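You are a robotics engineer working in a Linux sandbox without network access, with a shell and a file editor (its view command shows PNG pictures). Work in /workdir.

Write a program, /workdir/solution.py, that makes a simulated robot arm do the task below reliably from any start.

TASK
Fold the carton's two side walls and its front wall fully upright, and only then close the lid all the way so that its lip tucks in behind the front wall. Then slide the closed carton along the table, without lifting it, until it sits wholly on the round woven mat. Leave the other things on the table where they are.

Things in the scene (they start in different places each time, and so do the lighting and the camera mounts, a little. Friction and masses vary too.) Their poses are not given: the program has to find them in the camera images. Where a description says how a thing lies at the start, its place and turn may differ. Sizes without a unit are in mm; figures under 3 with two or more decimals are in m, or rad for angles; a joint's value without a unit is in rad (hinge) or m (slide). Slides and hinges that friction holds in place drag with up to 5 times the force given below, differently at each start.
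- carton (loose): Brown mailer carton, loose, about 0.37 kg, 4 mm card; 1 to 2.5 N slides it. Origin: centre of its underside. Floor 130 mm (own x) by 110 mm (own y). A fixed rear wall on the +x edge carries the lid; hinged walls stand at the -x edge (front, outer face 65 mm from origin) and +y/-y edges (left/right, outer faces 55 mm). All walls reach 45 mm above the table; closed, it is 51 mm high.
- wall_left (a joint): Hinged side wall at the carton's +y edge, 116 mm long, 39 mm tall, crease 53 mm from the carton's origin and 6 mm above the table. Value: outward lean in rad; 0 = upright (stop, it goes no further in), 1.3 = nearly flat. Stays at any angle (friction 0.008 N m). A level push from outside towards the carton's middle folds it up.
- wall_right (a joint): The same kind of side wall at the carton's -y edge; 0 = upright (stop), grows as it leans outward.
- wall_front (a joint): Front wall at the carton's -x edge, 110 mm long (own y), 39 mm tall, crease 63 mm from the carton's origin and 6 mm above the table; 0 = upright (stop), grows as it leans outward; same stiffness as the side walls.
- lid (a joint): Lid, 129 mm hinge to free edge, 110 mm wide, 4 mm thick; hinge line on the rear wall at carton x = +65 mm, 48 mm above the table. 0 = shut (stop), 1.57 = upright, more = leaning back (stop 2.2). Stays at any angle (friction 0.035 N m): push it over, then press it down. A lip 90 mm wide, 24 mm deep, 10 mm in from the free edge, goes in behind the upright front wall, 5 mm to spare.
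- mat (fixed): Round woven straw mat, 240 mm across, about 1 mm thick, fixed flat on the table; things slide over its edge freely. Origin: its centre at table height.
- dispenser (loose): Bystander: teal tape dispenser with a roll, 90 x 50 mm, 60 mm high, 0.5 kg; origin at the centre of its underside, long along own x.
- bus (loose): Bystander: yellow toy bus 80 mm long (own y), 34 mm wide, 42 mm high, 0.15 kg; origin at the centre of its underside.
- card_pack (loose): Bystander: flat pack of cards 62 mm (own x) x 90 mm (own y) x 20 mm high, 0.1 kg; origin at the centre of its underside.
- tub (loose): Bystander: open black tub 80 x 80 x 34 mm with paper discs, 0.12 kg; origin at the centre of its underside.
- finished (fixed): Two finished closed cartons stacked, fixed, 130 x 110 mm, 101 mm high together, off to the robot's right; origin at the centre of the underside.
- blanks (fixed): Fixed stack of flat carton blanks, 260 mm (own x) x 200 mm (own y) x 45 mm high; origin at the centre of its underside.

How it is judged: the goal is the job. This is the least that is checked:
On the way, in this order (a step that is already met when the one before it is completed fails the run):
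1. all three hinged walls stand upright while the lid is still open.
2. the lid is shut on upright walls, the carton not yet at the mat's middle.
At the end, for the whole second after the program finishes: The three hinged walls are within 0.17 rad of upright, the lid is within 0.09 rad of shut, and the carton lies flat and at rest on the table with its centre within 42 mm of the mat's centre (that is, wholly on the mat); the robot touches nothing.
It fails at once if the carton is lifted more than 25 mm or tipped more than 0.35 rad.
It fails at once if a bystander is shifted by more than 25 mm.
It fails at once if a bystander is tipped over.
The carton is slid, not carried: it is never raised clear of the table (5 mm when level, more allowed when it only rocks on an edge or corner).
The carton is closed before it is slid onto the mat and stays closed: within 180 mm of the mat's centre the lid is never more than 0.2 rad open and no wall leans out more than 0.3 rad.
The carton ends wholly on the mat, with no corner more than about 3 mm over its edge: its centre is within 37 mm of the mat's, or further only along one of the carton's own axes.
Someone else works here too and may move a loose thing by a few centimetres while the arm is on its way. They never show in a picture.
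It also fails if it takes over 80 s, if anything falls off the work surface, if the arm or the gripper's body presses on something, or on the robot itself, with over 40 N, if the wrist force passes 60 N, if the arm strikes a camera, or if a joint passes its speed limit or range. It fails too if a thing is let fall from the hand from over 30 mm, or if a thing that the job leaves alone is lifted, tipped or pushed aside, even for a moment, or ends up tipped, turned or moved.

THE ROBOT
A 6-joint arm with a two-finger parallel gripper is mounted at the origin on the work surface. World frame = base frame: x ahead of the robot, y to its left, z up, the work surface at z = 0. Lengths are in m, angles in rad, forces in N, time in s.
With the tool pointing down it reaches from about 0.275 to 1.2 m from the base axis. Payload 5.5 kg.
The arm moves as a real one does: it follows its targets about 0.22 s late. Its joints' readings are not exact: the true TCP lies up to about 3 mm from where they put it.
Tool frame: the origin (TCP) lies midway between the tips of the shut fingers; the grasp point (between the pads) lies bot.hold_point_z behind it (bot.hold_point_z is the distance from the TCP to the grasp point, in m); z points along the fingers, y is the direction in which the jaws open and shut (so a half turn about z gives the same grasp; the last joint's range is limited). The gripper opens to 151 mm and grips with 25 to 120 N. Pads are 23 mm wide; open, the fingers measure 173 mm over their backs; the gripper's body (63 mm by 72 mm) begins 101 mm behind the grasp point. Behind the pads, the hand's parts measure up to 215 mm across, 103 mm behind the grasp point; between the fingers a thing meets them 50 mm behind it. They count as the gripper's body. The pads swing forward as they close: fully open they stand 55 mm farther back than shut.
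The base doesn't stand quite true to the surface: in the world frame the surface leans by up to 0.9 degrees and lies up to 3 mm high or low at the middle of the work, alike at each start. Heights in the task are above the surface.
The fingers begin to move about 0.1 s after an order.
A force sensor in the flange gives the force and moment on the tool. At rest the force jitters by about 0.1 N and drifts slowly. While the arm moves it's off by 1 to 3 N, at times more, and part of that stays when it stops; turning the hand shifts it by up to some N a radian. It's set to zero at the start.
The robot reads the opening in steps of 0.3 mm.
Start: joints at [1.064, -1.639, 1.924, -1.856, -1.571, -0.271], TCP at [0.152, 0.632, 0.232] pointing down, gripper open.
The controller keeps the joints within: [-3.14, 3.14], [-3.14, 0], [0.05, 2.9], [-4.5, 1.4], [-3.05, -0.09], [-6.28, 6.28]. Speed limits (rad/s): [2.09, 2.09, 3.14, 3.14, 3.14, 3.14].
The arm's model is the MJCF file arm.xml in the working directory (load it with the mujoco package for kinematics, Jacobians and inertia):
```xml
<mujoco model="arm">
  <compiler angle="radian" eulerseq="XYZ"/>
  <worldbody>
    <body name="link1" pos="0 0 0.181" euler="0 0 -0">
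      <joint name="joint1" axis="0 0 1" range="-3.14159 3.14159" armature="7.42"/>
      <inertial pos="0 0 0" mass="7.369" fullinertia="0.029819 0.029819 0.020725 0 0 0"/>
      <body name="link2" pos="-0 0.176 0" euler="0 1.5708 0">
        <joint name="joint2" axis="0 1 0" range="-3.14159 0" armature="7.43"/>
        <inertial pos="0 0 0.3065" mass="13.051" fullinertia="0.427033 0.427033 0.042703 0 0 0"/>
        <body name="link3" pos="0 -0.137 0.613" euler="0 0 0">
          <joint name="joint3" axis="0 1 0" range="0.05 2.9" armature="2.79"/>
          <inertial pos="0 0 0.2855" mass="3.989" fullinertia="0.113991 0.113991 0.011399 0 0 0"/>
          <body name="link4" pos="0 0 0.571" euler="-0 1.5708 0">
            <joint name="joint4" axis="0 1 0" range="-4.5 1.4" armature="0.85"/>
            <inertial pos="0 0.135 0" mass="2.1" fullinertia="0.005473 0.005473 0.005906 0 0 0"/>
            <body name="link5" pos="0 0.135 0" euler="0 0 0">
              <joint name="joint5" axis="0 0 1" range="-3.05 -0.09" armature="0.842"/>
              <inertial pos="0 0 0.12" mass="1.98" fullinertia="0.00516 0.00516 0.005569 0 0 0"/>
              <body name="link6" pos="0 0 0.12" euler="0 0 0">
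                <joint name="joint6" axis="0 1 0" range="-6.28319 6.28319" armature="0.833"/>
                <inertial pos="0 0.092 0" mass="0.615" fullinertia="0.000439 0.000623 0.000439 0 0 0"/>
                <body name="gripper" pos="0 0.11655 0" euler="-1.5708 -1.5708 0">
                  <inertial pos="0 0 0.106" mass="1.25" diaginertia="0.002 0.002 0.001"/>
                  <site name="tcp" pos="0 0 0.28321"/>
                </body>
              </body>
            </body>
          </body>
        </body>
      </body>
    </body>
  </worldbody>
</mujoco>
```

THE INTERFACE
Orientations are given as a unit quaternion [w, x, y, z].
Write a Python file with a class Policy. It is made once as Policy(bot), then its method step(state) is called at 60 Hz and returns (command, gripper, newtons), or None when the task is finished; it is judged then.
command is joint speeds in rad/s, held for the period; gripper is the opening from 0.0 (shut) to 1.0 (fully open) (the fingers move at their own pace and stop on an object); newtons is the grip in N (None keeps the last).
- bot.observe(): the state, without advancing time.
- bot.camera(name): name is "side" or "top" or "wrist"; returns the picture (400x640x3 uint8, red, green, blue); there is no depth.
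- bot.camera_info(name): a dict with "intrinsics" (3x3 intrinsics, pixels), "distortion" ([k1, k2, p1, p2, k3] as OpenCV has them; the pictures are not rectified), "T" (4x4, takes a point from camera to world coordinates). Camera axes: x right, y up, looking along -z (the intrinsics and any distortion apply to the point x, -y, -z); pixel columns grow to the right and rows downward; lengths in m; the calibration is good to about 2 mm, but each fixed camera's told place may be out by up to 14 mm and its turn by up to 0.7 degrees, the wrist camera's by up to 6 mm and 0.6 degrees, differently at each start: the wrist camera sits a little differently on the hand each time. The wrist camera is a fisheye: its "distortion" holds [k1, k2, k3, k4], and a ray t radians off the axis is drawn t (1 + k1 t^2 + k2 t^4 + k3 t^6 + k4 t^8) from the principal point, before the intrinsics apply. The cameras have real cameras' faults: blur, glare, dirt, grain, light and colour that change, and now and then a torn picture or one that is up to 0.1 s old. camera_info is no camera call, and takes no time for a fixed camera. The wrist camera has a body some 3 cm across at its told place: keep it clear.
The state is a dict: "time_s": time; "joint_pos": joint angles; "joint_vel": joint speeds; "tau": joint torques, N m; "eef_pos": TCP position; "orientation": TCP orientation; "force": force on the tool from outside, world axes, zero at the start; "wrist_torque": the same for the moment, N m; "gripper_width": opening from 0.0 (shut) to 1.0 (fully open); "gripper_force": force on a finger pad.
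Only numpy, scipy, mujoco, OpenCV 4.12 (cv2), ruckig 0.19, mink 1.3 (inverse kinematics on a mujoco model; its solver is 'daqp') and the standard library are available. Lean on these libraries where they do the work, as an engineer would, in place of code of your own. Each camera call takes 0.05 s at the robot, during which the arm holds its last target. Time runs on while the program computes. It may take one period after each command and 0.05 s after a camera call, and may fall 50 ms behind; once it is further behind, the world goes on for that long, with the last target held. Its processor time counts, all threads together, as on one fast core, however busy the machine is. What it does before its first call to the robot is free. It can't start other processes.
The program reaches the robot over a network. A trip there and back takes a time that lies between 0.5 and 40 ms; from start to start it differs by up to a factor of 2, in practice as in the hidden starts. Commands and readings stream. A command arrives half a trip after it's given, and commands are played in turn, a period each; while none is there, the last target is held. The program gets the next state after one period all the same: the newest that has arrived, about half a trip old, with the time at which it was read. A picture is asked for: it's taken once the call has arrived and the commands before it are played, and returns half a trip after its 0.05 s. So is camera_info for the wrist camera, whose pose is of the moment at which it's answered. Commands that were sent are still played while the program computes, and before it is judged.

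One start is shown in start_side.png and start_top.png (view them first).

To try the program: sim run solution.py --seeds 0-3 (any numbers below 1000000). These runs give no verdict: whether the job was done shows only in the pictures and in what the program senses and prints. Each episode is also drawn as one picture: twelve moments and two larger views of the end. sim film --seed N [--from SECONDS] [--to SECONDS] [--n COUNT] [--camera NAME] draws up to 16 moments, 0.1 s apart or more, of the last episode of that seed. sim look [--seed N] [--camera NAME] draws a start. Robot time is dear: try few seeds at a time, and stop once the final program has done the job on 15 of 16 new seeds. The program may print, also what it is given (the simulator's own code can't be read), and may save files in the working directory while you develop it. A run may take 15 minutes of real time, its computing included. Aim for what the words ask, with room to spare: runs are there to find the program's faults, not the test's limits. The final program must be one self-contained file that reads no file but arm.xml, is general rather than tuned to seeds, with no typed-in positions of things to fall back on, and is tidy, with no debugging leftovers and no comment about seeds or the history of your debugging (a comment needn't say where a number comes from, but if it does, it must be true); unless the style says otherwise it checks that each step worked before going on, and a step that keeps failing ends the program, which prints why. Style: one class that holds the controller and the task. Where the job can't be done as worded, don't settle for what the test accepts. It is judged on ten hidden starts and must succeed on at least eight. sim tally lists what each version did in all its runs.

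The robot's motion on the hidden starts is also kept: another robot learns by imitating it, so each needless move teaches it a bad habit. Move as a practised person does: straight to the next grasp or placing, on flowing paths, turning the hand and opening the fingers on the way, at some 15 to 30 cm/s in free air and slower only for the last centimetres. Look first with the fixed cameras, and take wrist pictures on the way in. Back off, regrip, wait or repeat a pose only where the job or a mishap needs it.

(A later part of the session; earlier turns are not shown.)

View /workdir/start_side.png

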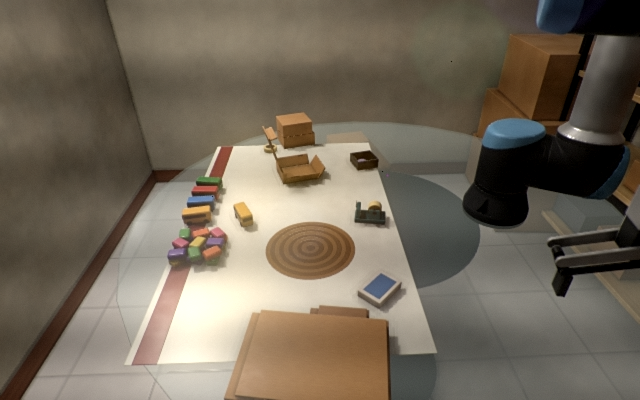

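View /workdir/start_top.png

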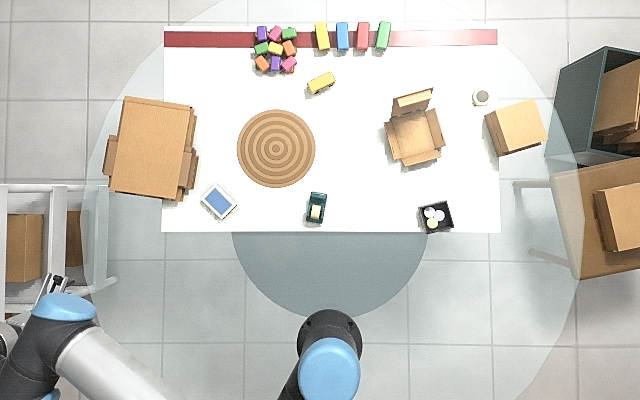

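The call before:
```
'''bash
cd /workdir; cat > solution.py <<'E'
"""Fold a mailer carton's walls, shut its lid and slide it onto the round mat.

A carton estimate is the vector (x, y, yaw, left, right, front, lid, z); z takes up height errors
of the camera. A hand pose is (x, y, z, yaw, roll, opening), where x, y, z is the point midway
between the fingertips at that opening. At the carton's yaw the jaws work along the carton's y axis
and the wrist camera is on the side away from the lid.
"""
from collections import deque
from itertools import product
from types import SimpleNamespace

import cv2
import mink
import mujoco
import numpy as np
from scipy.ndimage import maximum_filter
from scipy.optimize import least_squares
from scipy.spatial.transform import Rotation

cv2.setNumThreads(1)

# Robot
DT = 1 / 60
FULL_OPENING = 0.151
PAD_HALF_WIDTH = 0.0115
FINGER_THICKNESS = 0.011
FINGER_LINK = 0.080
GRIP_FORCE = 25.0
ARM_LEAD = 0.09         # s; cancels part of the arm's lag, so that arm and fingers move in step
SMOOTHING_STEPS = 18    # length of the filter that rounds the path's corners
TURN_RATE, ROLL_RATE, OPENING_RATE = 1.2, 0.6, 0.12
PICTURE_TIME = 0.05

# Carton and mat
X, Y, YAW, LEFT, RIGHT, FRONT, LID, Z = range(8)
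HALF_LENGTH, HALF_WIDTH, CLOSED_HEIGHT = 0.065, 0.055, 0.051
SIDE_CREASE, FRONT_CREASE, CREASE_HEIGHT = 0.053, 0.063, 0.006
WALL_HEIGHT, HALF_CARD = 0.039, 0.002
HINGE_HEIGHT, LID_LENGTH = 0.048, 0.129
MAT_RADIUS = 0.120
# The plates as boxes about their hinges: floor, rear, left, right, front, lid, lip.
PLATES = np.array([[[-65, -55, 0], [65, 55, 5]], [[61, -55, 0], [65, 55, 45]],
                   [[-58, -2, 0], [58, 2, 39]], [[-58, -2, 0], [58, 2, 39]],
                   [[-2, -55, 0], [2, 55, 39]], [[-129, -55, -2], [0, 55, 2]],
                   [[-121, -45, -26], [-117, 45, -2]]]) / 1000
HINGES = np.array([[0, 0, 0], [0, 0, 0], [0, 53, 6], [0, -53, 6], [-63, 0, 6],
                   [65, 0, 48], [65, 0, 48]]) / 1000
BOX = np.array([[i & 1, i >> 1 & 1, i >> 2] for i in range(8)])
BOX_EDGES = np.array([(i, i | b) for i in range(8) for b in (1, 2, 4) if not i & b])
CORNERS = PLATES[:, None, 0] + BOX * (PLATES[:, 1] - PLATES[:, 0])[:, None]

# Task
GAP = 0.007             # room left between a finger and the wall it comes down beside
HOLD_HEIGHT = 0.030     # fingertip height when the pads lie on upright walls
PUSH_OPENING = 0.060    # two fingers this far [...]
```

View /workdir/m1.png

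View /workdir/m2.png

```text
8 [ 0.488  0.181  0.246  0.54   0.389  0.397  1.675 -0.   ] [ 0.573 -0.181] 3685 0.23 0.042
9 [ 0.487 -0.198 -0.019  0.449  0.455  0.267  1.595 -0.   ] [0.588 0.156] 3356 0.2 0.045
10 [ 0.613  0.227 -0.022  0.63   0.605  0.38   1.826 -0.   ] [ 0.548 -0.185] 3324 0.21 0.041
11 [ 0.438  0.261 -0.331  0.631  0.364  0.409  1.86  -0.   ] [ 0.513 -0.136] 2746 0.18 0.04
12 [ 0.497 -0.25  -0.253  0.683  0.227  0.504  1.645 -0.   ] [0.539 0.208] 3295 0.17 0.042
13 [ 0.496 -0.229 -0.129  0.673  0.398  0.579  1.614 -0.   ] [0.588 0.201] 3510 0.21 0.048
14 [ 0.634 -0.094  0.23   0.597  0.477  0.384  1.858 -0.   ] [0.566 0.167] 3161 0.21 0.04
15 [ 0.488  0.086 -0.622  0.662  0.563  0.678  1.837 -0.   ] [ 0.554 -0.183] 3502 0.19 0.041
16 [ 0.518 -0.318 -0.191  0.697  0.31   0.563  1.644 -0.   ] [0.546 0.148] 3105 0.36 0.054
17 [ 0.503  0.184 -0.044  0.277  0.42   0.516  1.614 -0.   ] [ 0.516 -0.16 ] 3378 0.21 0.04
18 [ 0.505 -0.095 -0.497  0.287  0.326  0.545  1.937 -0.   ] [0.549 0.188] 3143 0.23 0.045
19 [ 0.553 -0.245 -0.517  0.757  0.519  0.529  1.753 -0.   ] [0.555 0.209] 3215 0.21 0.043
20 [ 0.465 -0.15  -0.06   0.512  0.481  0.387  1.703 -0.   ] [0.533 0.149] 4368 0.23 0.047
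21 [ 0.616  0.139 -0.724  0.546  0.452  0.626  1.993 -0.   ] [ 0.572 -0.119] 3228 0.21 0.037
22 [ 0.556 -0.096 -0.093  0.481  0.502  0.373  1.789 -0.   ] [0.54  0.141] 3261 0.22 0.05
23 [ 0.474  0.281 -0.097  0.46   0.433  0.493  1.615  0.   ] [ 0.557 -0.15 ] 3621 0.23 0.039
24 [ 0.487 -0.215  0.046  0.611  0.636  0.467  1.979  0.   ] [0.527 0.176] 3717 0.17 0.042
25 [ 0.526  0.026 -0.033  0.323  0.513  0.714  1.737 -0.   ] [ 0.508 -0.188] 3147 0.19 0.041
26 [ 0.462  0.181  0.223  0.253  0.465  0.421  1.957 -0.   ] [ 0.547 -0.154] 3620 0.19 0.037
27 [ 0.535 -0.134 -0.418  0.648  0.455  0.415  1.95  -0.   ] [0.57  0.144] 3517 0.18 0.04
28 [ 0.489  0.29   0.027  0.614  0.394  0.693  1.936 -0.   ] [ 0.521 -0.163] 3413 0.19 0.039
[  88.098    2.035 -221.268]
2.67 [ 0.489  0.188  0.242  0.543  0.407  0.407  1.68  -0.006] 0.94 (array([ 0.572, -0.172]), np.float64(0.325)) [0.028 0.023 0.009 0.01 ]
3.02 [ 0.498  0.201  0.239  0.549  0.403  0.423  1.68  -0.003] 0.95 (array([ 0.57 , -0.173]), np.float64(0.36666666666666664)) [0.028 0.024 0.01  0.01 ]
3.39 [ 0.498  0.201  0.238  0.532  0.41   0.421  1.68  -0.003] 0.93 (array([ 0.569, -0.173]), np.float64(0.2833333333333333)) [0.017 0.022 0.007 0.01 ]
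3.76 [ 0.498  0.201  0.238  0.523  0.413  0.415  1.68  -0.003] 0.98 (array([ 0.569, -0.173]), np.float64(0.225)) [0.02  0.026 0.007 0.01 ]
4.12 [ 0.498  0.201  0.238  0.505  0.415  0.411  1.68  -0.002] 0.94 (array([ 0.568, -0.174]), np.float64(0.175)) [0.019 0.025 0.008 0.01 ]
5.17 [ 0.497  0.2    0.236  0.536  0.416  0.411  1.68  -0.002] 0.97 (array([ 0.573, -0.181]), 0.0) [0.019 0.026 0.001 0.01 ]
5.88 [ 0.498  0.2    0.236  0.539  0.408  0.413  1.68  -0.   ] 0.95 (array([ 0.57 , -0.175]), np.float64(0.25)) [0.018 0.026 0.008 0.01 ]
6.41 [ 0.498  0.201  0.239  0.523  0.409  0.42   1.68  -0.003] 0.96 (array([ 0.569, -0.174]), np.float64(0.5416666666666666)) [0.019 0.024 0.009 0.012]
6.93 [ 0.499  0.202  0.24   0.554  0.4    0.416  1.68  -0.004] 1.0 (array([ 0.569, -0.173]), np.float64(0.6666666666666666)) [0.029 0.023 0.009 0.009]
7.38 [ 0.499  0.202  0.238  0.568  0.41   0.417  1.679 -0.005] 0.97 (array([ 0.569, -0.173]), np.float64(0.65)) [0.016 0.022 0.007 0.009]
7.83 [ 0.498  0.202  0.239  0.552  0.404  0.416  1.673 -0.004] 0.98 (array([ 0.57 , -0.172]), np.float64(0.6333333333333333)) [0.019 0.021 0.009 0.008]
8.67 [ 0.498  0.202  0.238  0.535  0.395  0.421  1.686 -0.003] 0.97 (array([ 0.569, -0.172]), np.float64(0.48333333333333334)) [0.023 0.02  0.008 0.006]
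```

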